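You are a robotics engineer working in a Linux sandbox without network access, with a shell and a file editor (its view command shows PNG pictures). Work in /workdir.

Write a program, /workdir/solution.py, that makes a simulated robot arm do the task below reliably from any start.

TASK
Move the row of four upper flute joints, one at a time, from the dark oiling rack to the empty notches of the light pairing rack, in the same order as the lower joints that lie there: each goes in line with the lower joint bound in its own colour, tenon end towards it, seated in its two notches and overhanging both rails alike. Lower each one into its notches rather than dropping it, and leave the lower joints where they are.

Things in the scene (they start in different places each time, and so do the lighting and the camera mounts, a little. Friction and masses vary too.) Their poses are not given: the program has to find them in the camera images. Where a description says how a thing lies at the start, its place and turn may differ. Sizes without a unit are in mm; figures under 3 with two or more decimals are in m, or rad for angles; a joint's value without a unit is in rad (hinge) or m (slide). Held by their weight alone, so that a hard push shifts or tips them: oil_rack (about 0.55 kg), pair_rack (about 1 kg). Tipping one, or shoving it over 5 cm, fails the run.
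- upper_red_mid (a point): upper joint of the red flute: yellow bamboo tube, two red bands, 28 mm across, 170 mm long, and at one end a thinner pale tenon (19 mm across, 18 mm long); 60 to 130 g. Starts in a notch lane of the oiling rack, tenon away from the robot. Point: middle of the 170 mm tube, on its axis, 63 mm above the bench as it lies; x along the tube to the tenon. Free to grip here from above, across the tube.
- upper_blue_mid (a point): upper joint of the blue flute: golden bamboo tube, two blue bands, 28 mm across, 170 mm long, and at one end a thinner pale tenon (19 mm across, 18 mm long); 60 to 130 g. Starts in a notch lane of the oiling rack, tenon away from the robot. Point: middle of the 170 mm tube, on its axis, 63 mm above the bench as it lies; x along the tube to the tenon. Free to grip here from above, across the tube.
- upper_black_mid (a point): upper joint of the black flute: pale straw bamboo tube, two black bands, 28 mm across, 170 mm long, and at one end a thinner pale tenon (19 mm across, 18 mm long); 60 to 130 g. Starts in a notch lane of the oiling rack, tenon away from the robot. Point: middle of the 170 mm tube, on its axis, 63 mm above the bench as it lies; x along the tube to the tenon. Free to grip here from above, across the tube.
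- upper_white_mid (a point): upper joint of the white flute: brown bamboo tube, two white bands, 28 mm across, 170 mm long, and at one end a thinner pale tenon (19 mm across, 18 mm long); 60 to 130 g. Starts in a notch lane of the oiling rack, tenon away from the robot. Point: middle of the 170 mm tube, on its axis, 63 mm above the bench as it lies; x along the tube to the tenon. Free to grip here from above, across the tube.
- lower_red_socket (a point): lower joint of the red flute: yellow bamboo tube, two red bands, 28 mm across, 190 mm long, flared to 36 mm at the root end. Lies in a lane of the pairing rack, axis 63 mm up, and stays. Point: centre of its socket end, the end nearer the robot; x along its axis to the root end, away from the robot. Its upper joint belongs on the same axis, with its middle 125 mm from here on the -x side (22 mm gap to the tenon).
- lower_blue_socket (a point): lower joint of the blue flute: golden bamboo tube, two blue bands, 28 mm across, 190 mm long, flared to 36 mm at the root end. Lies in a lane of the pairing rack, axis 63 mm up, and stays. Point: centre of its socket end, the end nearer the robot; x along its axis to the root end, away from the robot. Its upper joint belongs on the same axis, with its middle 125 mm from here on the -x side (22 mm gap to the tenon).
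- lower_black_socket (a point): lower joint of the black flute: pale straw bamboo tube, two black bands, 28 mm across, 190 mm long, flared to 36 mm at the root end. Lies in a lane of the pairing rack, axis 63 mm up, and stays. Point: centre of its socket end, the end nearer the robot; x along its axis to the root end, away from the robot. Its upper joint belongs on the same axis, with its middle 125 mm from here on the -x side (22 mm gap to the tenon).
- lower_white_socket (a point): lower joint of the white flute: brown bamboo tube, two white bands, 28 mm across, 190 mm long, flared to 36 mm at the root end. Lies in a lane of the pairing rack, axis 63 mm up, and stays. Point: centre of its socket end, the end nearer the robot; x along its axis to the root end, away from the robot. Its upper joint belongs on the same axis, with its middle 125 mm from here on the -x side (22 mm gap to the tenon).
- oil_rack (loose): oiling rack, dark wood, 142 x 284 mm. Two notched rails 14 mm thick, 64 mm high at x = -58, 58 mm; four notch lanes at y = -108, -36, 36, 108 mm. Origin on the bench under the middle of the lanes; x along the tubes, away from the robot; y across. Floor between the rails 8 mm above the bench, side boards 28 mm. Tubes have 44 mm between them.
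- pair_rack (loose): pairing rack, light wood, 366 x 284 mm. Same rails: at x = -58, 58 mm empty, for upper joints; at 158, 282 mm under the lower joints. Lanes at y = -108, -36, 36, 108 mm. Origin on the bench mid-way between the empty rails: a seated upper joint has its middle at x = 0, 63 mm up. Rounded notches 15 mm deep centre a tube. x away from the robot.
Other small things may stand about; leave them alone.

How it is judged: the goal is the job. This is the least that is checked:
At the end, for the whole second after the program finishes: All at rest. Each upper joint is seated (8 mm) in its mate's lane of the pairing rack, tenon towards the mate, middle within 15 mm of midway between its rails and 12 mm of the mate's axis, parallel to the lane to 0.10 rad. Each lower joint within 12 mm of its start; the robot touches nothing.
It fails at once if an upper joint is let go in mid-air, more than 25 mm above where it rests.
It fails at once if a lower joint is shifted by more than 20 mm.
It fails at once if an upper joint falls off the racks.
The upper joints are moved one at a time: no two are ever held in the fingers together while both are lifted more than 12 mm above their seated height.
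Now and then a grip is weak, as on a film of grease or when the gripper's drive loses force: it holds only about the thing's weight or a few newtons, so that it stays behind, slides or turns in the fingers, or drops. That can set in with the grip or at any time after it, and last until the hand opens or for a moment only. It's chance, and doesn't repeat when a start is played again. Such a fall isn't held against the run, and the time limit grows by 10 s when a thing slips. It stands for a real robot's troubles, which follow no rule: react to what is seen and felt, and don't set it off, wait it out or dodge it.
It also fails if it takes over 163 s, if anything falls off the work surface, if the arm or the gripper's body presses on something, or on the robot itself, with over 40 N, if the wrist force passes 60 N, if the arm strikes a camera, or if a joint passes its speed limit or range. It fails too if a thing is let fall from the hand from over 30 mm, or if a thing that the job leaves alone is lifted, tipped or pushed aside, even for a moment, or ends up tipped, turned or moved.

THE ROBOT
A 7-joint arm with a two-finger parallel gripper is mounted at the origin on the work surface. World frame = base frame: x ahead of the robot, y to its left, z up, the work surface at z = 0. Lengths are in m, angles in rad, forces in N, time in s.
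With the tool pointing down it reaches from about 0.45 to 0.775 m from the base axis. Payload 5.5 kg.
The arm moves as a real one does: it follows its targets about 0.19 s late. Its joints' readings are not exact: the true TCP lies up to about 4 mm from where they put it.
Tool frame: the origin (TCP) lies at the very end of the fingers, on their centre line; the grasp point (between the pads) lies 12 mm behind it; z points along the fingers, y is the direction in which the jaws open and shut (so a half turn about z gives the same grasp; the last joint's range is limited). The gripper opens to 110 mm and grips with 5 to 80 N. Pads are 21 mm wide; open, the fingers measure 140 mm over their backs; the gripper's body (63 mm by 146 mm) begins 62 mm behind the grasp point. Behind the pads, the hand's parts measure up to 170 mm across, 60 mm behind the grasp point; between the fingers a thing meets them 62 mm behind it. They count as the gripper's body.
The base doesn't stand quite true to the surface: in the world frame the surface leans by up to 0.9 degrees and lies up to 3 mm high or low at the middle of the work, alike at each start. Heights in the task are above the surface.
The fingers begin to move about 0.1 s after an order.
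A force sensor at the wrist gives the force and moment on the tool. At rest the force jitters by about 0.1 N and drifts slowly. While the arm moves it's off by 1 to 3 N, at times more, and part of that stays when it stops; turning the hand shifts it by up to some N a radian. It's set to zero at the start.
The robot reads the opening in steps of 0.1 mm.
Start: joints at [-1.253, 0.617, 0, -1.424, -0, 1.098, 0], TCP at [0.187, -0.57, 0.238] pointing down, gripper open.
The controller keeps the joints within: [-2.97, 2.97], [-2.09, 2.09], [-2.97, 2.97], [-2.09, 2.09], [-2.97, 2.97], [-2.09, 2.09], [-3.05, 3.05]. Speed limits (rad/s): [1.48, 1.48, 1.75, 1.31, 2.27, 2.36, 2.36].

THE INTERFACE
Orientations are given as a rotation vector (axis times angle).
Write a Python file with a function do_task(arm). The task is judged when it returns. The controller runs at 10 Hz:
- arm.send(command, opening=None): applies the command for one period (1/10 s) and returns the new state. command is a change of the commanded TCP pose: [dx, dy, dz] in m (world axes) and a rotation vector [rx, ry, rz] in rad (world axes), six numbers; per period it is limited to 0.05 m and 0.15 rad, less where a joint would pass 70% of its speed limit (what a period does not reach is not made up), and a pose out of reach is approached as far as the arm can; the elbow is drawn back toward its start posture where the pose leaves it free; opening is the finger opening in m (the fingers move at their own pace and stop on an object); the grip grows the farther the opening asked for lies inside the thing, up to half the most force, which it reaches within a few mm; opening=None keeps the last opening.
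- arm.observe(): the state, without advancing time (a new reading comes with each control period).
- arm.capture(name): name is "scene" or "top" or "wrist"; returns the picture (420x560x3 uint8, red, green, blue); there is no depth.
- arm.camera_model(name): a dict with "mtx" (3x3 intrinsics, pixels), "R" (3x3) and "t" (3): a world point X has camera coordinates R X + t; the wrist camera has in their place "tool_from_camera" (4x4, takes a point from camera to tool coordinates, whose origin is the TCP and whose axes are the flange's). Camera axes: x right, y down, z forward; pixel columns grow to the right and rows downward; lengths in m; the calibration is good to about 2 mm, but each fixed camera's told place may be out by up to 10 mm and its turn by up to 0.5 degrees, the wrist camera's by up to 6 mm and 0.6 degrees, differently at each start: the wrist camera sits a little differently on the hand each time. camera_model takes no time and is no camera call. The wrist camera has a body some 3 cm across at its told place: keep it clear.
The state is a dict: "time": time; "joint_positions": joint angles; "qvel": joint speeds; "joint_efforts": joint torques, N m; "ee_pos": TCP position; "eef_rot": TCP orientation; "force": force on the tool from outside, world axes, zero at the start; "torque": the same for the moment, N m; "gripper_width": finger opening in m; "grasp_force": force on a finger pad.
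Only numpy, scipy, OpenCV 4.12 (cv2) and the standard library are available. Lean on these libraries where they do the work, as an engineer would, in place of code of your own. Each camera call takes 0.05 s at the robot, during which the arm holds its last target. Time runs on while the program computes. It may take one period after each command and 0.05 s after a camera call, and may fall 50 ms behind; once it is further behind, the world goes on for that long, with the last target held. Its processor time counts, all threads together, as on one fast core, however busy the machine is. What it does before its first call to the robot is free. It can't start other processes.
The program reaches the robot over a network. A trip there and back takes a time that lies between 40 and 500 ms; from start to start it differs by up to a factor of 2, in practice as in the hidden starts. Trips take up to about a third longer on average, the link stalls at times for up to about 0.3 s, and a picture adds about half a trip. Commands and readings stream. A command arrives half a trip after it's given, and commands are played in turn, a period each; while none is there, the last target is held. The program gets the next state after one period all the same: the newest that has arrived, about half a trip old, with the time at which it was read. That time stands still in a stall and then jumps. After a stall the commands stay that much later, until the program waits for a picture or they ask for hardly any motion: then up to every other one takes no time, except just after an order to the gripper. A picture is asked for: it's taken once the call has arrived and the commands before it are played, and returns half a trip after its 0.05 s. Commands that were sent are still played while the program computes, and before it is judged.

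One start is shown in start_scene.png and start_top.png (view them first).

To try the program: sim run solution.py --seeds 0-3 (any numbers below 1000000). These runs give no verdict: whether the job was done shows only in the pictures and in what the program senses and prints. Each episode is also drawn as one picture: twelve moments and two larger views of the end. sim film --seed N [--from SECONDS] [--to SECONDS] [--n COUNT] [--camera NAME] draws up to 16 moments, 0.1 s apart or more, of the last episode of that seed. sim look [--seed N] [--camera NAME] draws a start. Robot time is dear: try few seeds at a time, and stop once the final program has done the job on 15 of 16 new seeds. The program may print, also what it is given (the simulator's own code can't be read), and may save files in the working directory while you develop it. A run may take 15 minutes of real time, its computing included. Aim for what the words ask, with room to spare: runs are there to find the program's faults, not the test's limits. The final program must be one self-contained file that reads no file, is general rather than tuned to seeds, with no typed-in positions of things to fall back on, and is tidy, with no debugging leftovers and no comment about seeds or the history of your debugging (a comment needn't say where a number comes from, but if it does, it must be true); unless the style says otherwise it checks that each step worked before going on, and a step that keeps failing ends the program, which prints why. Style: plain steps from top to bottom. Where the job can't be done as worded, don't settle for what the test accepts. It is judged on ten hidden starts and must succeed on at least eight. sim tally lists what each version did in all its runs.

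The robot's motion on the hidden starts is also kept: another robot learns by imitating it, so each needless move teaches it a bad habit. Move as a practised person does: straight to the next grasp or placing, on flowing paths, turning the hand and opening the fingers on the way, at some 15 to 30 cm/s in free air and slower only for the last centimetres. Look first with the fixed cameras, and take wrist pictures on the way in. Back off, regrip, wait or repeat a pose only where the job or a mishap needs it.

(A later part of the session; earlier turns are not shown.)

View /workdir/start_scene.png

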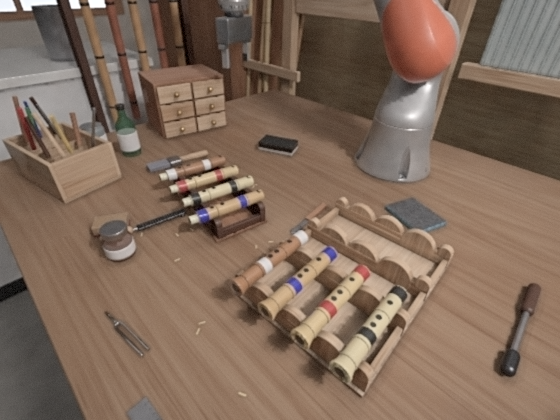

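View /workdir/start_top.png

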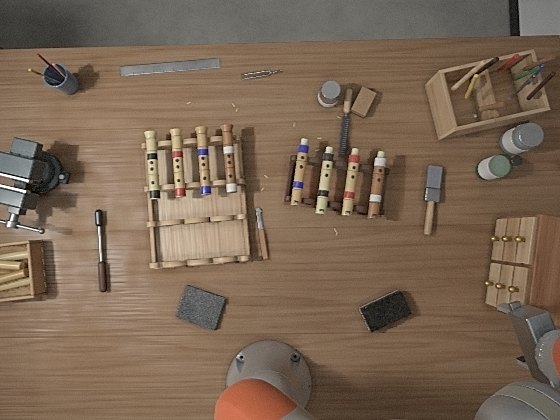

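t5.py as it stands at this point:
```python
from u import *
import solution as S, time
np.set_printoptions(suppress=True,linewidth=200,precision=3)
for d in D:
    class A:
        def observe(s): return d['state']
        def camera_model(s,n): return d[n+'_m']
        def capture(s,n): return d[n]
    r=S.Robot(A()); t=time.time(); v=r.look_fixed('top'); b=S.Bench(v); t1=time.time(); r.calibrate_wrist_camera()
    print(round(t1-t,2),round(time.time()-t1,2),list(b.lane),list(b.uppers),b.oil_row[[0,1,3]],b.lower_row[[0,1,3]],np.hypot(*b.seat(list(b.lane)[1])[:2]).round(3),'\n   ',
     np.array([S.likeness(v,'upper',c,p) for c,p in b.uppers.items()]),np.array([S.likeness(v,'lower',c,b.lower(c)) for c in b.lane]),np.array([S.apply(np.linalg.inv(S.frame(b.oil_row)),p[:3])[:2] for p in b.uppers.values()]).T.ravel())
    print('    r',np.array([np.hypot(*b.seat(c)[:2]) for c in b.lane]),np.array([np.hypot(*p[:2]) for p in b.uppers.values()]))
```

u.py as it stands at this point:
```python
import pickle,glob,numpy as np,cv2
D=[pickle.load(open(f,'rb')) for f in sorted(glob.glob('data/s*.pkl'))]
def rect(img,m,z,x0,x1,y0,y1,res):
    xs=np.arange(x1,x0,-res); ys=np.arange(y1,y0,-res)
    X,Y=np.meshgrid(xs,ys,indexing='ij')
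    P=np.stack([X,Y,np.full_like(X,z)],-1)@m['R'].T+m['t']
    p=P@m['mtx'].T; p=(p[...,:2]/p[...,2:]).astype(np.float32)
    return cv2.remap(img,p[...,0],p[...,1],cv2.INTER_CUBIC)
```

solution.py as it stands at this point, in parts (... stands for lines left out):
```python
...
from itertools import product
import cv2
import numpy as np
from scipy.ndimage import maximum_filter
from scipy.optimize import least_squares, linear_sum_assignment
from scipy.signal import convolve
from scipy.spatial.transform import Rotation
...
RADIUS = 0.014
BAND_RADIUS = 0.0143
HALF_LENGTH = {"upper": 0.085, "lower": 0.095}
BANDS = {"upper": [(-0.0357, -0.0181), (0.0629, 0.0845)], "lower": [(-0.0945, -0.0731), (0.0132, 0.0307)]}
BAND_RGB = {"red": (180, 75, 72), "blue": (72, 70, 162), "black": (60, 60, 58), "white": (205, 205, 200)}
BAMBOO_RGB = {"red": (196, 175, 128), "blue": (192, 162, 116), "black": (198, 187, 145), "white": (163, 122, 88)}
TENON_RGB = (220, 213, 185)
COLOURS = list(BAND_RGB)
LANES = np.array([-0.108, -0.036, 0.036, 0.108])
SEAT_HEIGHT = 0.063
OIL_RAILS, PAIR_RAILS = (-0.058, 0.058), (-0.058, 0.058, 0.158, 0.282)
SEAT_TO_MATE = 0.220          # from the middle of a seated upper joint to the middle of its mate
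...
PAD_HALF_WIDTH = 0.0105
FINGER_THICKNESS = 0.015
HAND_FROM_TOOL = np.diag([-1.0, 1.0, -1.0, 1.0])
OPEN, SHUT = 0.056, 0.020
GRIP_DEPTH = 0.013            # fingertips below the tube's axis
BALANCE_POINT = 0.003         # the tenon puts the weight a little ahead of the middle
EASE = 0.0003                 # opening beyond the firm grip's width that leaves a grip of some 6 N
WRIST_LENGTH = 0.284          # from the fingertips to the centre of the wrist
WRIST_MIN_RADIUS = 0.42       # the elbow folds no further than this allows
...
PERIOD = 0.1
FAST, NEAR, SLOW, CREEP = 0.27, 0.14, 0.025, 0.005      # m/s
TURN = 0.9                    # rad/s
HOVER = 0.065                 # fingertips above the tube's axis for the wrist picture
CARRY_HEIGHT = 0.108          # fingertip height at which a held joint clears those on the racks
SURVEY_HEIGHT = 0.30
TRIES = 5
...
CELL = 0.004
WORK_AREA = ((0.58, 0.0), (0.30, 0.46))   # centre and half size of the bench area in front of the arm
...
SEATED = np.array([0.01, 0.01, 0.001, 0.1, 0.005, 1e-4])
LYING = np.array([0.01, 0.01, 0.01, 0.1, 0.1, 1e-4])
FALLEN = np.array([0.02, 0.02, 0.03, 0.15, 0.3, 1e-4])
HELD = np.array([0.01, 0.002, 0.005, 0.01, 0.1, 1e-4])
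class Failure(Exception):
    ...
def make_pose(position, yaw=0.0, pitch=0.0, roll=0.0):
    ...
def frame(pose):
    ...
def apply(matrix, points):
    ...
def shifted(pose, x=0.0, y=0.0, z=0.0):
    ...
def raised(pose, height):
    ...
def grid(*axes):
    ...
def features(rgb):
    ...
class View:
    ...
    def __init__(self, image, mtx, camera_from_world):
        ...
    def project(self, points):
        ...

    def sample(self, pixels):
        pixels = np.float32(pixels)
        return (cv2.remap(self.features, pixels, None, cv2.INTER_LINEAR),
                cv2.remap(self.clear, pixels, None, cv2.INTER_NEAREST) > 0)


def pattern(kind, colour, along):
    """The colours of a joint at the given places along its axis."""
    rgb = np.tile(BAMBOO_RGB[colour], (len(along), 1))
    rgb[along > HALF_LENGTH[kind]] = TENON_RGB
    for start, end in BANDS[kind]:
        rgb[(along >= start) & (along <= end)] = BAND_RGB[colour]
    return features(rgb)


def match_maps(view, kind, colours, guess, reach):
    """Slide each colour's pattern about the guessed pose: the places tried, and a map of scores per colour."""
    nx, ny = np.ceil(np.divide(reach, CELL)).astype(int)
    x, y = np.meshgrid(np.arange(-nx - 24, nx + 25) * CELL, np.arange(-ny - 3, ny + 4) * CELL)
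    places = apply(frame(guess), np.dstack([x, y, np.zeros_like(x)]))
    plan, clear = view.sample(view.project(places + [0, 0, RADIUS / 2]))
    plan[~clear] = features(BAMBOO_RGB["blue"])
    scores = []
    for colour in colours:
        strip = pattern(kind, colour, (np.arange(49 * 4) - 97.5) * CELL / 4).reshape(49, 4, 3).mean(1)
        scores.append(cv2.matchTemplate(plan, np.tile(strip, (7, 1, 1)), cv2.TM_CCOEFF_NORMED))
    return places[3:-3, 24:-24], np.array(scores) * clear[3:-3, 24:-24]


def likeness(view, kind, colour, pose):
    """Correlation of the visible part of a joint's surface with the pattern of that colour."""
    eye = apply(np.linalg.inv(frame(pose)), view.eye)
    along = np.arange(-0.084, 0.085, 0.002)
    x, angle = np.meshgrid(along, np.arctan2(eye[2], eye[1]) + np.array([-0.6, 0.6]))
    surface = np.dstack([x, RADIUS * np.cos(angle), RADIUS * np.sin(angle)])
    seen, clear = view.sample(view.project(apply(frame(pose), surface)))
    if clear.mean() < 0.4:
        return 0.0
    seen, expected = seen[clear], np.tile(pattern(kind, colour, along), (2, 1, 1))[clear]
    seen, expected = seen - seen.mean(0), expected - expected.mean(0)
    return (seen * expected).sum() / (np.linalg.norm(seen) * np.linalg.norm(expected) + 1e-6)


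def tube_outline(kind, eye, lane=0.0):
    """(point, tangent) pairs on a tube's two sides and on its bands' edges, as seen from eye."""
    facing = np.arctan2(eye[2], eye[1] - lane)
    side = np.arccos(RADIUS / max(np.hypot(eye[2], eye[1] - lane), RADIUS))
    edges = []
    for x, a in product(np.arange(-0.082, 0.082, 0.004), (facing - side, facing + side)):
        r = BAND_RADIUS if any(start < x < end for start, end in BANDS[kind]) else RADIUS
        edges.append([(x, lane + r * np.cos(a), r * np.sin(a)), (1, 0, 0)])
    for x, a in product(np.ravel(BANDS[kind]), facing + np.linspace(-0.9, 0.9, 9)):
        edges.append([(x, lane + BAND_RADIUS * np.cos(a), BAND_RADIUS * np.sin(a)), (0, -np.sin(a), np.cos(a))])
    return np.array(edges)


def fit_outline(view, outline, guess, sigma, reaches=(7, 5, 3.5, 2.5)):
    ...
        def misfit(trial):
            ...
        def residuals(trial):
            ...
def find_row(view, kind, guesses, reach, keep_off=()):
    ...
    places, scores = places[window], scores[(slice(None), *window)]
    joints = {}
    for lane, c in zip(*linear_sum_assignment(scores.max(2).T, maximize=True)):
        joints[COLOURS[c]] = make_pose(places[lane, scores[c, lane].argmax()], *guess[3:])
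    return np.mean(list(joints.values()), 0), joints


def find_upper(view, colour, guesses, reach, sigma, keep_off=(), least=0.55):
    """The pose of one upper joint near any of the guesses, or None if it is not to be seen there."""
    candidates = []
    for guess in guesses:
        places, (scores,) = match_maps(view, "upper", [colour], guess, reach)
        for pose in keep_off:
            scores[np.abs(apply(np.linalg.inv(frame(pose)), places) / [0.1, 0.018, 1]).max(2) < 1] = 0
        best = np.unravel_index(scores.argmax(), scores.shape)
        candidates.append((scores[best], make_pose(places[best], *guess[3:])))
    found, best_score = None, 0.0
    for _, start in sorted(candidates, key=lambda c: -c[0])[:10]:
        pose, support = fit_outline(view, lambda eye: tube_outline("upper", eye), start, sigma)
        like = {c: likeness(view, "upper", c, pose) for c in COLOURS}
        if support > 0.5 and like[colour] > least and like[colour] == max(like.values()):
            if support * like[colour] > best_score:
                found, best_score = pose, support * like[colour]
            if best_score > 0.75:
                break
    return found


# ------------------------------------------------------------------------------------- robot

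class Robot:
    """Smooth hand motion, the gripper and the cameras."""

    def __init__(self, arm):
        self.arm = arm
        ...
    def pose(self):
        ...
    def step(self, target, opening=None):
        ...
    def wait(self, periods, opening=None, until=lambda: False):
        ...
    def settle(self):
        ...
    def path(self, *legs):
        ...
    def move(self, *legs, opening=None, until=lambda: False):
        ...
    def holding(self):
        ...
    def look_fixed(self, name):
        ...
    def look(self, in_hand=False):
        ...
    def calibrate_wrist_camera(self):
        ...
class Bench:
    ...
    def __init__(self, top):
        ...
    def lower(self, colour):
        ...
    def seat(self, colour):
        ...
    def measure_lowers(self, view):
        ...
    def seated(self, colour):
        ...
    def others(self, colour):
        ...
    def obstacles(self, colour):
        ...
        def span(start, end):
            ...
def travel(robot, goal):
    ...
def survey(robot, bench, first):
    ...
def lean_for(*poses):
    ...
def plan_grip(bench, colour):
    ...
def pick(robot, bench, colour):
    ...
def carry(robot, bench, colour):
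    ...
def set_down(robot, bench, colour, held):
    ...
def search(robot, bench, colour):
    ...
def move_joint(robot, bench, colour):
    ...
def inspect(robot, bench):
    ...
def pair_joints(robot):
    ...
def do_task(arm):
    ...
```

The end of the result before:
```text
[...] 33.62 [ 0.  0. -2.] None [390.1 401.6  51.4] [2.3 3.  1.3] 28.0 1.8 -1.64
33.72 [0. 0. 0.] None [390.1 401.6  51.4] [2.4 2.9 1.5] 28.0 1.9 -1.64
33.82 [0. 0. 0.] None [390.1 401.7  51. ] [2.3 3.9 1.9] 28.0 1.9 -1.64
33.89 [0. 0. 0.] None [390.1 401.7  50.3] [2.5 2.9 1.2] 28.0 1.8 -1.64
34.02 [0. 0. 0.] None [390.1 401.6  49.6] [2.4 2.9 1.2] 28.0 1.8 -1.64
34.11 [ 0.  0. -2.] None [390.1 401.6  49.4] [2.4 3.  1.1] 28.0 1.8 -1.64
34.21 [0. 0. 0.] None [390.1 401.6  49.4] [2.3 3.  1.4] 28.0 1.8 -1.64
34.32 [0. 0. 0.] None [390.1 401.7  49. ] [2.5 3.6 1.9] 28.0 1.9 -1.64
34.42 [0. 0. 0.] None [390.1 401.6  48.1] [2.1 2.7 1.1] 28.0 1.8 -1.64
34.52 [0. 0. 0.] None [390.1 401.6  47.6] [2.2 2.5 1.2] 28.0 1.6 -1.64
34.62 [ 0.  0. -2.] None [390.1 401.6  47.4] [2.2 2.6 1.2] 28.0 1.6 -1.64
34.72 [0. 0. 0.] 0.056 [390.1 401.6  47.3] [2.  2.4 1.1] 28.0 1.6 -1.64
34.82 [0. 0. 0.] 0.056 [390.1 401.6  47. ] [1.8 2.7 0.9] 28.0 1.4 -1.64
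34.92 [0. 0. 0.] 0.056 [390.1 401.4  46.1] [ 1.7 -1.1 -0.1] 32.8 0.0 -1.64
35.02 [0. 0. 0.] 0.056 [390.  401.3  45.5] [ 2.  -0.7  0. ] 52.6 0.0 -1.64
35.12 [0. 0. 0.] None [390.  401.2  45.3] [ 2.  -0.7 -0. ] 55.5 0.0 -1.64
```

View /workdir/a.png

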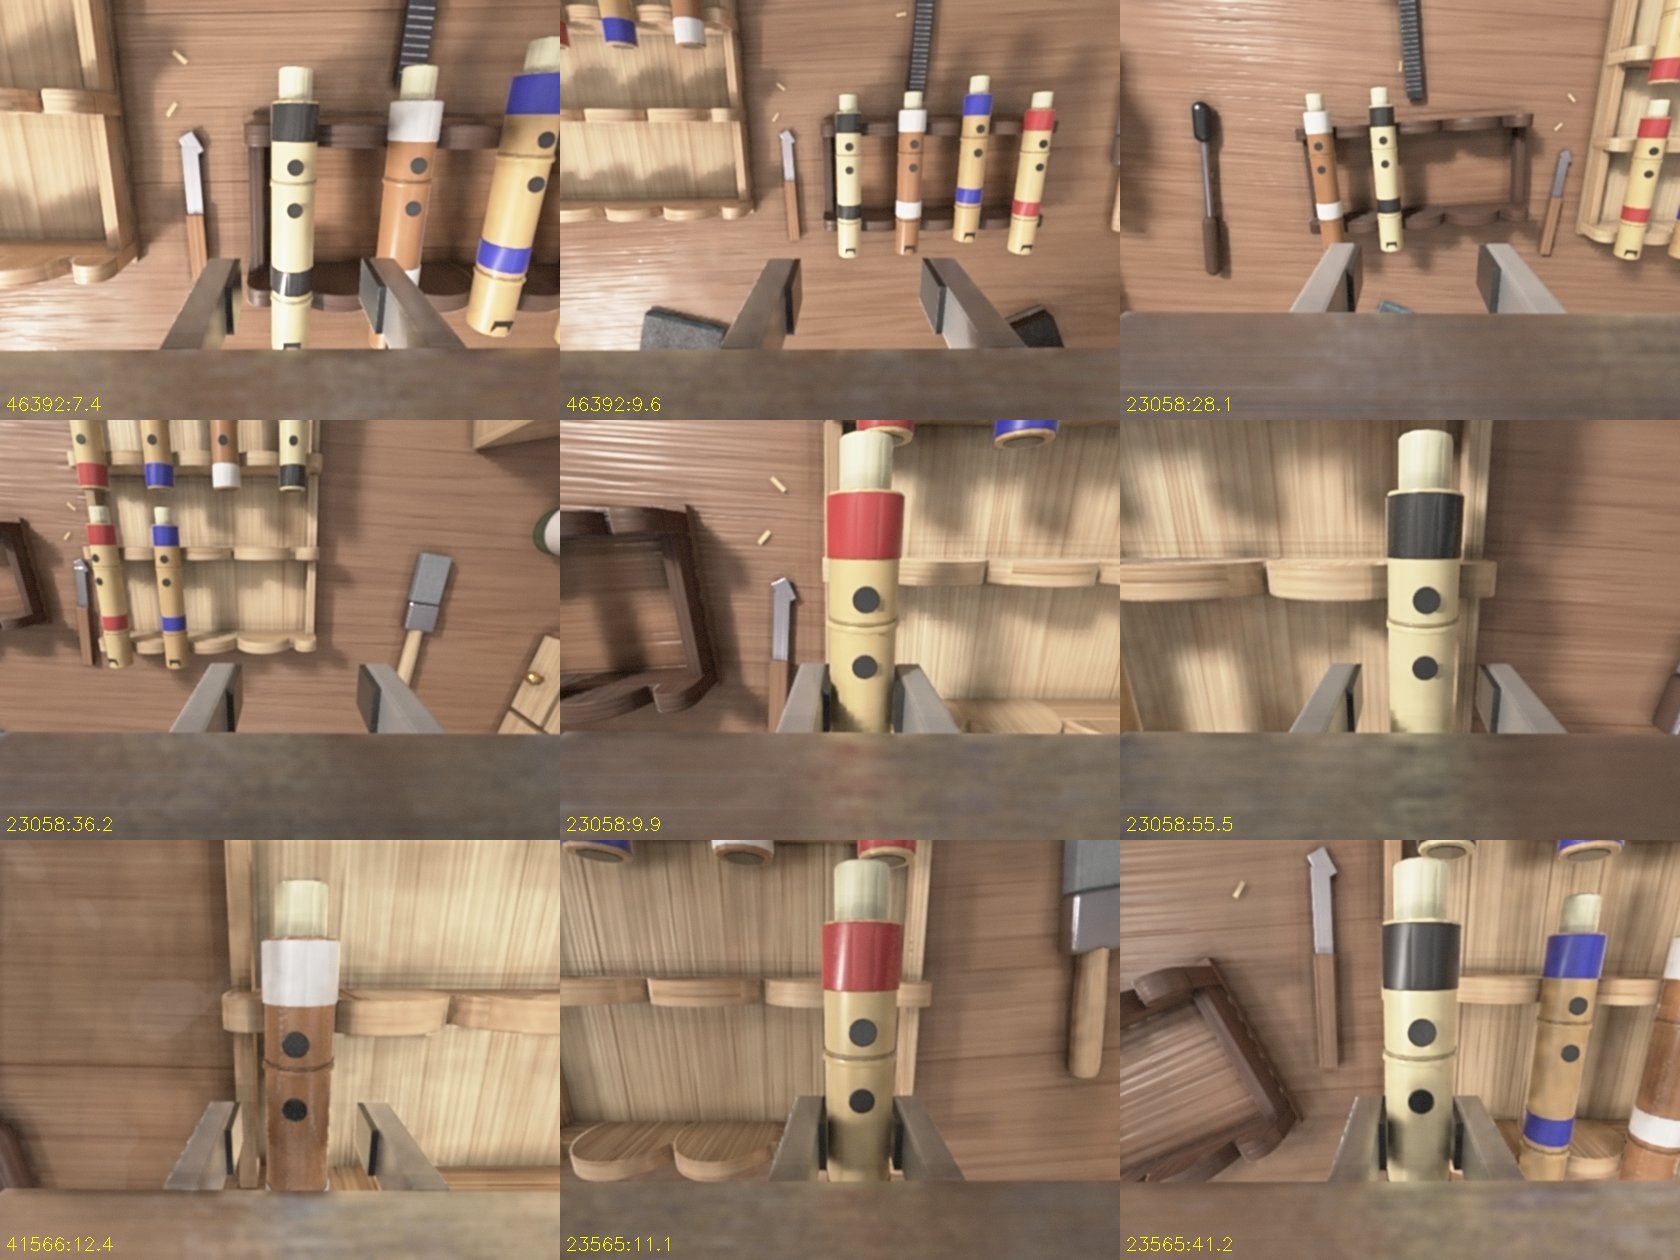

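```bash
cd /workdir; python - <<'E'
s=open('solution.py').read()
def rep(a,b):
    global s
    assert s.count(a)==1,a
    s=s.replace(a,b)
a=s.index("def likeness("); b=s.index("def tube_outline")
s=s[:a]+'''def likeness(view, kind, colour, pose):
    """Correlation of a joint's visible surface with its pattern; 0 if its bands have another colour."""
    eye = apply(np.linalg.inv(frame(pose)), view.eye)
    x, angle = np.meshgrid(np.arange(-0.084, 0.085, 0.002), np.arctan2(eye[2], eye[1]) + np.array([-0.6, 0.6]))
    surface = np.dstack([x, RADIUS * np.cos(angle), RADIUS * np.sin(angle)])
    seen, clear = view.sample(view.project(apply(frame(pose), surface)))
    seen, x = seen[clear], x[clear]
    band = on_band(kind, x)
    if band.sum() < 10 or len(x) < 60:
        return 0.0
    brightness, *tint = np.median(seen[band], 0) / np.median(seen[~band, 0])
    shown = "red" if tint[0] > 0.6 else "blue" if tint[1] < -0.35 else "white" if brightness > 0.85 else "black"
    if shown != colour:
        return 0.0
    expected = pattern(kind, colour, x)
    return np.corrcoef((seen - seen.mean(0)).ravel(), (expected - expected.mean(0)).ravel())[0, 1]


'''+s[b:]
rep('''def pattern(kind''','''def on_band(kind, along):
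    return np.any([(start <= along) & (along <= end) for start, end in BANDS[kind]], axis=0)


def pattern(kind''')
rep('''    for start, end in BANDS[kind]:
        rgb[(along >= start) & (along <= end)] = BAND_RGB[colour]
''','''    rgb[on_band(kind, along)] = BAND_RGB[colour]
''')
rep("BAND_RADIUS if any(start < x < end for start, end in BANDS[kind]) else","BAND_RADIUS if on_band(kind, x) else")
a=s.index("    found, best_score = None"); b=s.index("# ------------------------------------------------------------------------------------- robot")
s=s[:a]+'''    found, best_score = None, least
    for _, start in sorted(candidates, key=lambda c: -c[0])[:10]:
        pose, support = fit_outline(view, lambda eye: tube_outline("upper", eye), start, sigma)
        score = support * likeness(view, "upper", colour, pose)
        if score > best_score:
            found, best_score = pose, score
        if score > 0.75:
            break
    return found


'''+s[b:]
rep("least=0.55","least=0.35"); rep("least=0.7","least=0.5")
open('solution.py','w').write(s)
E
cat > t6.py <<'E'
import pickle,glob,numpy as np,solution as S
np.set_printoptions(suppress=True,linewidth=200,precision=2)
R={c:[] for c in S.COLOURS}; sc=[]
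for f in sorted(glob.glob('logs/r*.pkl')):
    L=pickle.load(open(f,'rb'))
    for i,c,g,a,k,cw,clear,r0 in L.get('finds',[]):
        n,im,st=L['pics'][i]
        if n=='top' or (f.endswith('46392.pkl') and st['time']>26): continue
        v=S.View(im,L[n]['mtx'],cw); v.clear=clear
        if k: k=dict(least=.5)
        r=S.find_upper(v,c,g,*a,**k)
        if r is None or r0 is None or len(g)>1: print(f,st['time'],c,len(g),r0 is not None,r is not None and r*1000)
        if r is None: continue
        eye = S.apply(np.linalg.inv(S.frame(r)), v.eye)
        x, angle = np.meshgrid(np.arange(-0.084, 0.085, 0.002), np.arctan2(eye[2], eye[1]) + np.array([-0.6, 0.6]))
        seen, cl = v.sample(v.project(S.apply(S.frame(r), np.dstack([x, .014*np.cos(angle), .014*np.sin(angle)]))))
        seen,x=seen[cl],x[cl]; b=S.on_band('upper',x)
        R[c].append(np.median(seen[b],0)/np.median(seen[~b,0]))
        sc.append(S.likeness(v,'upper',c,r)*S.fit_outline(v,lambda e:S.tube_outline('upper',e),r,np.full(6,1e-5),(2.5,))[1])
for c in R: print(c,len(R[c]),np.min(R[c],0),np.max(R[c],0))
print(np.sort(sc)[:20])
E
python t6.py; python t5.py | grep -v ' r ' | grep '^   ' | cut -c1-62
```

```text
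logs/r23058.pkl 28.0583 black 82 False False
logs/r23058.pkl 36.2167 black 82 True False
logs/r23058.pkl 39.25 black 1 False False
logs/r23058.pkl 41.1583 black 82 False False
logs/r23058.pkl 57.9583 black 82 True False
logs/r23058.pkl 61.0333 black 1 False False
logs/r23058.pkl 62.9417 black 82 True [ 497.19 -297.84   55.73    8.     83.54    0.  ]
logs/r41566.pkl 14.8083 white 82 True [450.06 280.51  71.76  18.78 -17.84  -0.  ]
logs/r41566.pkl 23.2917 black 82 True [ 442.91 -164.99   61.56   96.     24.53   -0.  ]
logs/r41566.pkl 39.15 red 82 True [ 453.54 -236.67   65.02  100.33  -57.67    0.  ]
logs/r46392.pkl 7.425 black 1 False False
logs/r46392.pkl 9.6333 black 82 False False
logs/r46392.pkl 17.425 black 82 False False
logs/r46392.pkl 25.3917 black 1 False False
red 25 [0.68 0.96 0.42] [0.99 1.43 0.63]
blue 23 [ 0.67  0.01 -1.08] [ 0.94  0.1  -0.61]
black 30 [0.31 0.03 0.03] [0.55 0.1  0.12]
white 24 [1.52 0.05 0.05] [2.34 0.17 0.15]
[0.46 0.47 0.49 0.51 0.53 0.55 0.58 0.58 0.59 0.61 0.62 0.63 0.64 0.64 0.65 0.65 0.66 0.66 0.66 0.67]
    [0.891 0.878 0.863 0.851] [0.927 0.898 0.914 0.882] [ 0.00
    [0.833 0.858 0.9   0.848] [0.886 0.894 0.864 0.831] [ 0.01
    [0.878 0.834 0.839 0.835] [0.859 0.825 0.86  0.802] [ 0.00
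    [0.809 0.873 0.837 0.814] [0.789 0.792 0.854 0.774] [ 0.00
    [0.828 0.864 0.895 0.87 ] [0.81  0.827 0.868 0.846] [-0.01
    [0.793 0.869 0.816 0.83 ] [0.881 0.825 0.82  0.865] [ 0.00
    [0.796 0.881 0.85  0.817] [0.805 0.853 0.762 0.773] [-0.00
    [0.837 0.913 0.913 0.884] [0.902 0.922 0.893 0.884] [ 0.00
    [0.841 0.743 0.773 0.808] [0.816 0.809 0.864 0.774] [-0.00
    [0.776 0.799 0.753 0.832] [0.738 0.733 0.697 0.749] [-0.00
    [0.847 0.733 0.693 0.793] [0.772 0.849 0.795 0.82 ] [-0.00
Traceback (most recent call last):
  File "/workdir/t5.py", line 9, in <module>
    r=S.Robot(A()); t=time.time(); v=r.look_fixed('top'); b=S.Bench(v); t1=time.time(); r.calibrate_wrist_camera()
                                                            ~~~~~~~^^^
  File "/workdir/solution.py", line 370, in __init__
    raise Failure(f"the overhead camera does not show the {colour} {kind} joint")
solution.Failure: the overhead camera does not show the blue lower joint
```

```bash
cd /workdir; cat > t7.py <<'E'
import pickle,glob,numpy as np,solution as S,cv2
from u import D
np.set_printoptions(suppress=True,linewidth=200,precision=2)
L=pickle.load(open('logs/r46392.pkl','rb'))
i,c,g,a,k,cw,clear,r0=L['finds'][0]; n,im,st=L['pics'][i]
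v=S.View(im,L[n]['mtx'],cw); v.clear=clear
pl,(sc,)=S.match_maps(v,'upper',[c],g[0],(.024,.024)); print(sc)
r,sup=S.fit_outline(v,lambda e:S.tube_outline('upper',e),g[0],S.LYING); print(r*1000,sup,S.likeness(v,'upper',c,r))
cv2.imwrite('a.png',cv2.resize(D[11]['top'][100:290,140:420],None,fx=5,fy=5,interpolation=cv2.INTER_CUBIC)[...,::-1])
E
python t7.py
```

View /workdir/a.png

```text
[[-0.03  0.08  0.22  0.34  0.45  0.55  0.57  0.56  0.5   0.41  0.31  0.19  0.09]
 [-0.07  0.04  0.2   0.34  0.48  0.6   0.62  0.57  0.49  0.38  0.27  0.15  0.06]
 [-0.11  0.01  0.18  0.33  0.48  0.61  0.62  0.54  0.43  0.3   0.19  0.08  0.01]
 [-0.11  0.01  0.16  0.3   0.45  0.58  0.58  0.48  0.36  0.21  0.1   0.01 -0.05]
 [-0.11  0.01  0.14  0.28  0.43  0.56  0.54  0.43  0.29  0.14  0.02 -0.05 -0.1 ]
 [-0.12 -0.01  0.12  0.24  0.38  0.51  0.5   0.39  0.25  0.1  -0.02 -0.09 -0.13]
 [-0.15 -0.05  0.08  0.21  0.37  0.52  0.51  0.39  0.24  0.08 -0.05 -0.12 -0.16]
 [-0.14 -0.05  0.07  0.21  0.38  0.54  0.53  0.39  0.22  0.04 -0.1  -0.17 -0.2 ]
 [-0.1  -0.03  0.07  0.17  0.31  0.43  0.43  0.32  0.18  0.03 -0.1  -0.16 -0.18]
 [-0.07 -0.02  0.06  0.15  0.27  0.38  0.38  0.28  0.16  0.03 -0.09 -0.15 -0.17]
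 [-0.06 -0.02  0.04  0.14  0.24  0.33  0.34  0.26  0.15  0.03 -0.07 -0.13 -0.14]
 [-0.05 -0.02  0.04  0.13  0.22  0.3   0.31  0.24  0.14  0.04 -0.05 -0.11 -0.12]
 [-0.02  0.    0.05  0.14  0.22  0.29  0.29  0.22  0.13  0.03 -0.05 -0.1  -0.11]]
[472.14 -85.16  63.1  -27.92  24.4    0.  ] 0.9152542372881356 0.7552781528365681
```

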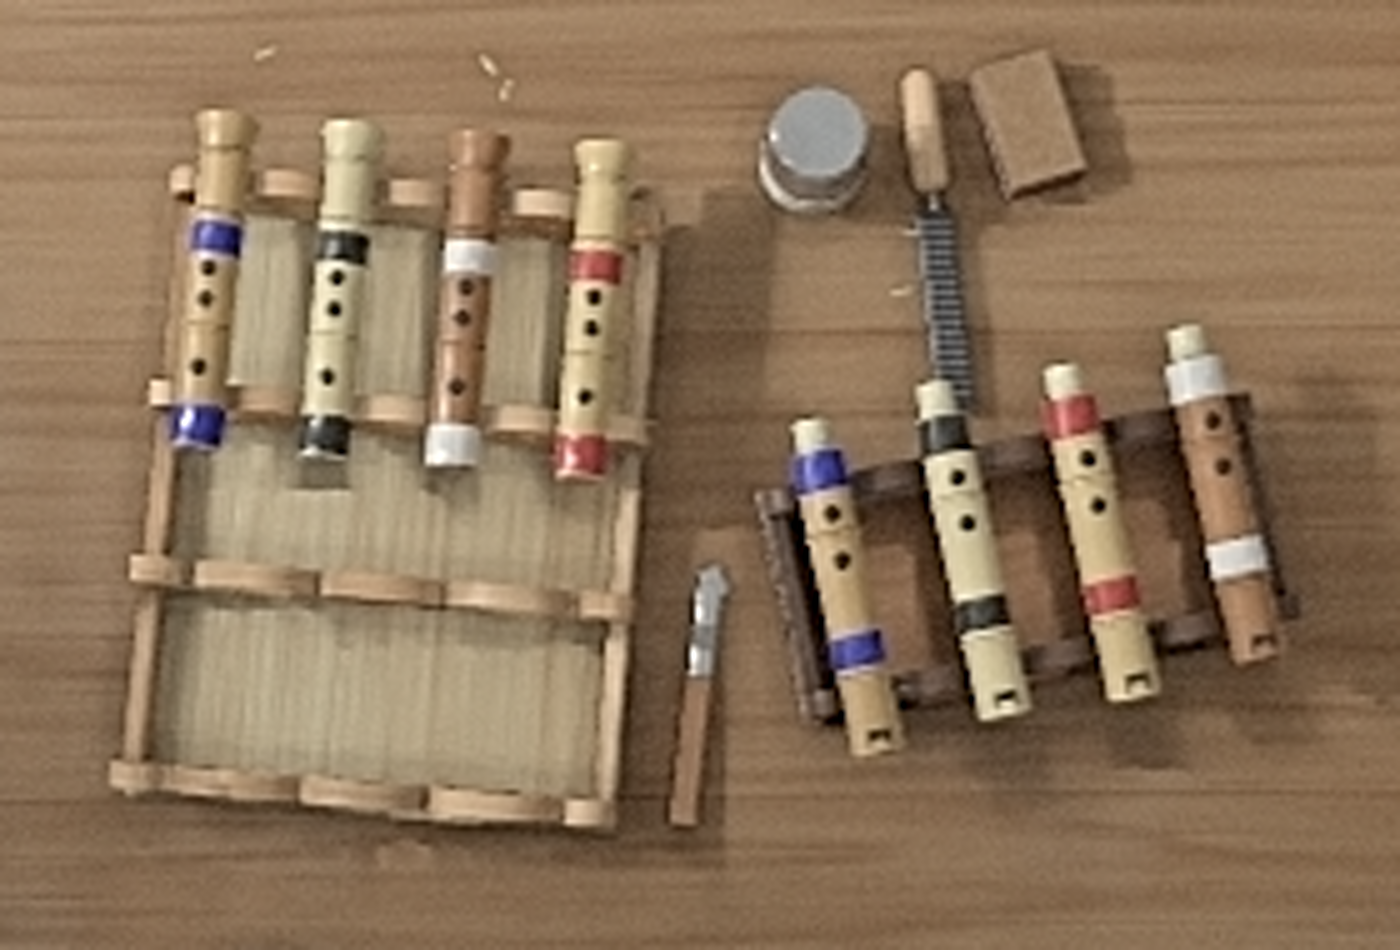

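```bash
cd /workdir; cat > t8.py <<'E'
import pickle,glob,numpy as np,solution as S,cv2
from solution import *
from u import D
np.set_printoptions(suppress=True,linewidth=200,precision=2)
cases=[]
for f in sorted(glob.glob('logs/r*.pkl')):
    L=pickle.load(open(f,'rb'))
    for i,c,g,a,k,cw,clear,r0 in L.get('finds',[]):
        n,im,st=L['pics'][i]
        if n=='top' or len(g)>1 or (f.endswith('46392.pkl') and st['time']>26): continue
        v=S.View(im,L[n]['mtx'],cw); v.clear=clear
        r,sup=fit_outline(v,lambda e:tube_outline('upper',e),g[0] if r0 is None else r0,LYING)
        if sup*likeness(v,'upper',c,r)>.45: cases.append((v,'upper',c,r))
for d in D[:11]:
    class A:
        def observe(s): return d['state']
        def camera_model(s,n): return d[n+'_m']
        def capture(s,n): return d[n]
    v=Robot(A()).look_fixed('top'); b=Bench(v)
    for c in COLOURS: cases+=[(v,'upper',c,b.uppers[c]),(v,'lower',c,b.lower(c))]
def mm(view,kind,colour,guess,reach,w,med,mode):
    nx=ny=int(reach/CELL)
    x, y = np.meshgrid(np.arange(-nx - 24, nx + 25) * CELL, np.arange(-ny - w, ny + w+1) * CELL)
    places = apply(frame(guess), np.dstack([x, y, np.zeros_like(x)]))
    plan, clear = view.sample(view.project(places + [0, 0, RADIUS / 2]))
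    if med: plan=cv2.medianBlur(plan,med)
    plan[~clear] = features(BAMBOO_RGB[colour])
    strip = pattern(kind, colour, (np.arange(49 * 4) - 97.5) * CELL / 4).reshape(49, 4, 3).mean(1)
    T=np.tile(strip, (2*w+1, 1, 1))
    a=cv2.matchTemplate(plan,T,cv2.TM_CCOEFF_NORMED); c=cv2.matchTemplate(plan,T,cv2.TM_CCORR_NORMED)
    r2=1-(1-c*c)/(strip.var(0).sum()/(strip**2).sum(1).mean())
    return (a,r2,(a+r2)/2)[mode]*clear[w:-w,24:-24]
rng=np.random.default_rng(0); J=rng.uniform(-1,1,(len(cases),6))*[.002,.002,.003,.06,0,0]
for w in (2,3):
  for med in (0,3,5):
    for mode in (0,1,2):
        E=[];P=[];M=[]
        for (v,k,c,p),j in zip(cases,J):
            s=mm(v,k,c,p+j,.1001,w,med,mode); b=np.array(np.unravel_index(s.argmax(),s.shape))-25
            E.append(np.abs(b).max()); pk=s[24:27,24:27].max(); P.append(pk); s[22:29,22:29]=-9; M.append(pk-s.max())
        print(w,med,mode,np.bincount(np.minimum(E,4)),np.percentile(P,[0,5,50]),np.percentile(M,[0,5,50]))
E
python t8.py
```

```text
2 0 0 [ 54 116   8   1   9] [0.33 0.49 0.8 ] [-0.21  0.    0.22]
2 0 1 [ 54 115   9   1   9] [-0.12  0.02  0.57] [-0.24  0.02  0.37]
2 0 2 [ 58 114  10   0   6] [0.11 0.27 0.69] [-0.23  0.08  0.31]
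2 3 0 [ 65 115   3   0   5] [0.38 0.52 0.83] [-0.2   0.06  0.23]
2 3 1 [ 72 108   6   0   2] [0.04 0.18 0.65] [-0.14  0.14  0.4 ]
2 3 2 [ 72 109   4   0   3] [0.21 0.35 0.74] [-0.17  0.12  0.34]
2 5 0 [ 74 105   3   0   6] [0.3  0.49 0.82] [-0.29  0.06  0.23]
2 5 1 [ 78 105   4   0   1] [0.   0.19 0.62] [-0.19  0.11  0.38]
2 5 2 [ 75 106   4   0   3] [0.15 0.34 0.72] [-0.24  0.1   0.33]
3 0 0 [89 90  0  0  9] [0.31 0.45 0.75] [-0.23  0.03  0.21]
3 0 1 [94 81  1  0 12] [-0.18 -0.02  0.48] [-0.24 -0.04  0.35]
3 0 2 [96 85  1  0  6] [0.09 0.23 0.61] [-0.24  0.07  0.29]
3 3 0 [88 94  0  0  6] [0.32 0.47 0.77] [-0.25  0.03  0.22]
3 3 1 [92 94  1  0  1] [-0.02  0.12  0.54] [-0.18  0.08  0.36]
3 3 2 [89 93  1  0  5] [0.15 0.29 0.65] [-0.22  0.09  0.3 ]
3 5 0 [86 93  3  0  6] [0.28 0.43 0.75] [-0.31  0.02  0.2 ]
3 5 1 [85 93  5  0  5] [-0.02  0.11  0.51] [-0.19  0.08  0.32]
3 5 2 [86 93  3  0  6] [0.13 0.26 0.63] [-0.25  0.07  0.28]
```

```bash
cd /workdir; python - <<'E'
s=open('solution.py').read()
def rep(a,b):
    global s
    assert s.count(a)==1,a
    s=s.replace(a,b)
a=s.index("def match_maps("); b=s.index("def likeness")
s=s[:a]+'''def match_maps(view, kind, colours, guess, reach):
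    """Slide each colour's pattern about the guessed pose: the places tried, and a map of scores per colour.

    A score is 1 for a perfect match at any brightness, and 0.5 for a plain surface of the mean colour.
    """
    nx, ny = np.ceil(np.divide(reach, CELL)).astype(int)
    x, y = np.meshgrid(np.arange(-nx - 24, nx + 25) * CELL, np.arange(-ny - 3, ny + 4) * CELL)
    places = apply(frame(guess), np.dstack([x, y, np.zeros_like(x)]))
    plan, clear = view.sample(view.project(places + [0, 0, RADIUS / 2]))
    plan = cv2.medianBlur(plan, 3)            # takes out the finger holes
    scores = []
    for colour in colours:
        plan[~clear] = features(BAMBOO_RGB[colour])
        strip = pattern(kind, colour, (np.arange(49 * 4) - 97.5) * CELL / 4).reshape(49, 4, 3).mean(1)
        cosine = cv2.matchTemplate(plan, np.tile(strip, (7, 1, 1)), cv2.TM_CCORR_NORMED)
        contrast = strip.var(0).sum() / (strip ** 2).sum(1).mean()
        scores.append(np.where(clear[3:-3, 24:-24], contrast / (contrast + 1 - cosine ** 2), 0.35))
    return places[3:-3, 24:-24], np.array(scores)


'''+s[b:]
rep('''    candidates = []
    for guess in guesses:''','''    candidates = [(1.0, guesses[0])]
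    for guess in guesses:''')
rep('''        best = np.unravel_index(scores.argmax(), scores.shape)
        candidates.append((scores[best], make_pose(places[best], *guess[3:])))
''','''        peaks = (scores == maximum_filter(scores, 3)) & (scores > 0.4)
        candidates += [(score, make_pose(place, *guess[3:])) for score, place in zip(scores[peaks], places[peaks])]
''')
rep("[:10]:","[:12]:")
open('solution.py','w').write(s)
E
python t6.py; python t5.py | grep -v ' r '
```

```text
logs/r23058.pkl 28.0583 black 82 False [484.78 227.63  67.57 120.23  41.8   -0.  ]
logs/r23058.pkl 36.2167 black 82 True False
logs/r23058.pkl 39.25 black 1 False False
logs/r23058.pkl 41.1583 black 82 False False
logs/r23058.pkl 57.9583 black 82 True [ 498.72 -294.7    60.51   48.73   23.62    0.  ]
logs/r23058.pkl 61.0333 black 1 False False
logs/r23058.pkl 62.9417 black 82 True [ 497.19 -297.84   55.73    8.     83.54    0.  ]
logs/r41566.pkl 14.8083 white 82 True [450.06 280.51  71.76  18.78 -17.84  -0.  ]
logs/r41566.pkl 23.2917 black 82 True [ 442.91 -164.99   61.56   96.     24.53   -0.  ]
logs/r41566.pkl 39.15 red 82 True [ 453.54 -236.67   65.02  100.33  -57.67    0.  ]
logs/r46392.pkl 7.425 black 1 False [472.14 -85.16  63.1  -27.92  24.4    0.  ]
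logs/r46392.pkl 9.6333 black 82 False [471.39 -84.84  62.45 -24.02  53.81   0.  ]
logs/r46392.pkl 17.425 black 82 False False
logs/r46392.pkl 25.3917 black 1 False [472.33 -85.31  63.56 -25.83  13.39   0.  ]
red 25 [0.68 0.96 0.42] [0.99 1.43 0.63]
blue 23 [ 0.67  0.01 -1.08] [ 0.94  0.1  -0.61]
black 35 [0.31 0.03 0.03] [0.56 0.1  0.12]
white 24 [1.52 0.05 0.05] [2.34 0.17 0.15]
[0.46 0.47 0.49 0.51 0.53 0.55 0.58 0.58 0.59 0.61 0.62 0.63 0.63 0.63 0.64 0.65 0.65 0.66 0.66 0.66]
0.69 0.01 ['black', 'white', 'blue', 'red'] ['blue', 'black', 'white', 'red'] [ 0.522 -0.137 -0.198] [0.645 0.192 0.037] 0.452 
    [0.891 0.878 0.863 0.851] [0.927 0.899 0.914 0.882] [ 0.001 -0.002  0.003 -0.003 -0.108 -0.036  0.036  0.108]
0.71 0.01 ['blue', 'black', 'red', 'white'] ['red', 'black', 'blue', 'white'] [ 0.533 -0.13   0.435] [0.637 0.268 0.051] 0.473 
    [0.833 0.858 0.9   0.848] [0.886 0.894 0.864 0.831] [ 0.01  -0.007  0.003 -0.006 -0.108 -0.036  0.036  0.108]
0.72 0.01 ['red', 'black', 'blue', 'white'] ['blue', 'red', 'black', 'white'] [ 0.456 -0.196  0.099] [0.682 0.183 0.019] 0.484 
    [0.878 0.834 0.837 0.835] [0.859 0.825 0.86  0.802] [ 0.001  0.002  0.    -0.004 -0.108 -0.036  0.036  0.108]
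0.75 0.01 ['black', 'white', 'blue', 'red'] ['red', 'blue', 'black', 'white'] [0.493 0.195 0.112] [ 0.709 -0.172  0.045] 0.537 
    [0.809 0.873 0.837 0.814] [0.789 0.792 0.854 0.774] [ 0.004  0.006 -0.004 -0.006 -0.108 -0.036  0.036  0.108]
0.74 0.01 ['red', 'white', 'blue', 'black'] ['red', 'white', 'blue', 'black'] [0.404 0.143 0.325] [ 0.643 -0.248 -0.079] 0.498 
    [0.828 0.864 0.895 0.87 ] [0.81  0.827 0.868 0.846] [-0.01   0.     0.001  0.008 -0.109 -0.036  0.036  0.109]
0.74 0.01 ['black', 'white', 'red', 'blue'] ['white', 'blue', 'red', 'black'] [ 0.447 -0.13  -0.114] [ 0.592  0.276 -0.105] 0.453 
    [0.793 0.869 0.816 0.83 ] [0.881 0.825 0.82  0.865] [ 0.004  0.004 -0.003 -0.005 -0.107 -0.036  0.036  0.107]
0.74 0.01 ['white', 'blue', 'red', 'black'] ['red', 'blue', 'white', 'black'] [ 0.472 -0.194 -0.022] [ 0.729  0.179 -0.031] 0.529 
    [0.796 0.881 0.85  0.817] [0.805 0.853 0.762 0.773] [-0.005  0.013 -0.003 -0.005 -0.108 -0.036  0.036  0.108]
0.75 0.01 ['red', 'black', 'white', 'blue'] ['red', 'blue', 'black', 'white'] [ 0.567 -0.152  0.11 ] [ 0.629  0.185 -0.031] 0.437 
    [0.837 0.913 0.913 0.884] [0.902 0.922 0.893 0.884] [ 0.002 -0.003  0.005 -0.004 -0.108 -0.036  0.036  0.108]
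0.74 0.01 ['black', 'red', 'blue', 'white'] ['blue', 'white', 'red', 'black'] [0.55  0.256 0.369] [ 0.675 -0.181  0.079] 0.515 
    [0.841 0.743 0.773 0.808] [0.816 0.809 0.864 0.774] [-0.001 -0.001  0.007 -0.005 -0.109 -0.036  0.036  0.109]
0.75 0.01 ['black', 'red', 'white', 'blue'] ['red', 'black', 'white', 'blue'] [0.524 0.252 0.252] [ 0.694 -0.127  0.098] 0.513 
    [0.776 0.799 0.753 0.832] [0.738 0.733 0.697 0.749] [-0.005  0.003  0.001  0.002 -0.109 -0.036  0.036  0.109]
0.73 0.01 ['white', 'blue', 'red', 'black'] ['blue', 'white', 'red', 'black'] [0.512 0.062 0.083] [ 0.598 -0.284 -0.085] 0.481 
    [0.847 0.733 0.693 0.793] [0.772 0.849 0.795 0.82 ] [-0.001 -0.001 -0.005  0.007 -0.108 -0.036  0.036  0.109]
Traceback (most recent call last):
  File "/workdir/t5.py", line 9, in <module>
    r=S.Robot(A()); t=time.time(); v=r.look_fixed('top'); b=S.Bench(v); t1=time.time(); r.calibrate_wrist_camera()
                                                            ~~~~~~~^^^
  File "/workdir/solution.py", line 376, in __init__
    raise Failure(f"the overhead camera does not show the {colour} {kind} joint")
solution.Failure: the overhead camera does not show the blue lower joint
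```

```bash
cd /workdir; cat > t9.py <<'E'
from u import *
import solution as S
np.set_printoptions(suppress=True,linewidth=200,precision=2)
R={c:[] for c in S.COLOURS}
def lk(v,kind,c,r):
    eye = S.apply(np.linalg.inv(S.frame(r)), v.eye)
    x, angle = np.meshgrid(np.arange(-0.084, 0.085, 0.002), np.arctan2(eye[2], eye[1]) + np.array([-0.6, 0.6]))
    seen, cl = v.sample(v.project(S.apply(S.frame(r), np.dstack([x, .014*np.cos(angle), .014*np.sin(angle)]))))
    seen,x=seen[cl],x[cl]; b=S.on_band(kind,x)
    R[c].append(np.median(seen[b],0)/np.median(seen[~b,0]))
    if d is D[11]: print(kind,c,R[c][-1],r*1000)
    return 1
S.likeness=lk
for d in D:
    class A:
        def observe(s): return d['state']
        def camera_model(s,n): return d[n+'_m']
        def capture(s,n): return d[n]
    v=S.Robot(A()).look_fixed('top'); b=S.Bench(v)
for c in R: print(c,len(R[c]),np.min(R[c],0),np.max(R[c],0))
im=cv2.resize(d['top'],None,fx=5,fy=5,interpolation=cv2.INTER_CUBIC)
for c in S.COLOURS:
    p=b.lower(c); e=S.tube_outline('lower',S.apply(np.linalg.inv(S.frame(p)),v.eye))
    for q in v.project(S.apply(S.frame(p),e[:,0])): cv2.circle(im,tuple(np.int32(q*5+2)),1,(0,255,0),-1)
cv2.imwrite('a.png',im[550:1100,800:1400,::-1])
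E
python t9.py
```

View /workdir/a.png

```text
lower red [0.76 0.82 0.43] [636.51  25.11  63.08 -91.1   -0.7    0.  ]
lower white [1.52 0.16 0.2 ] [643.69  97.18  62.94 -87.28  -0.34  -0.  ]
lower black [0.58 0.07 0.14] [649.91 169.24  62.75 -81.99   0.84   0.  ]
lower blue [ 0.85  0.12 -0.34] [656.04 241.34  62.99 -89.71  -0.12  -0.  ]
upper white [1.56 0.11 0.16] [ 520.41 -324.92   63.06  199.65   -0.15    0.  ]
upper red [0.72 0.9  0.45] [ 499.71 -255.86   62.98  197.64    0.08    0.  ]
upper black [0.41 0.08 0.13] [ 490.12 -184.35   62.75  198.55    0.71   -0.  ]
upper blue [ 0.71  0.09 -0.48] [ 470.22 -115.12   63.04  199.9     0.23    0.  ]
red 24 [0.6  0.78 0.39] [0.82 0.95 0.5 ]
blue 24 [ 0.57  0.07 -0.6 ] [ 0.85  0.16 -0.34]
black 24 [0.28 0.05 0.1 ] [0.58 0.13 0.2 ]
white 24 [1.43 0.08 0.1 ] [1.82 0.17 0.2 ]
```

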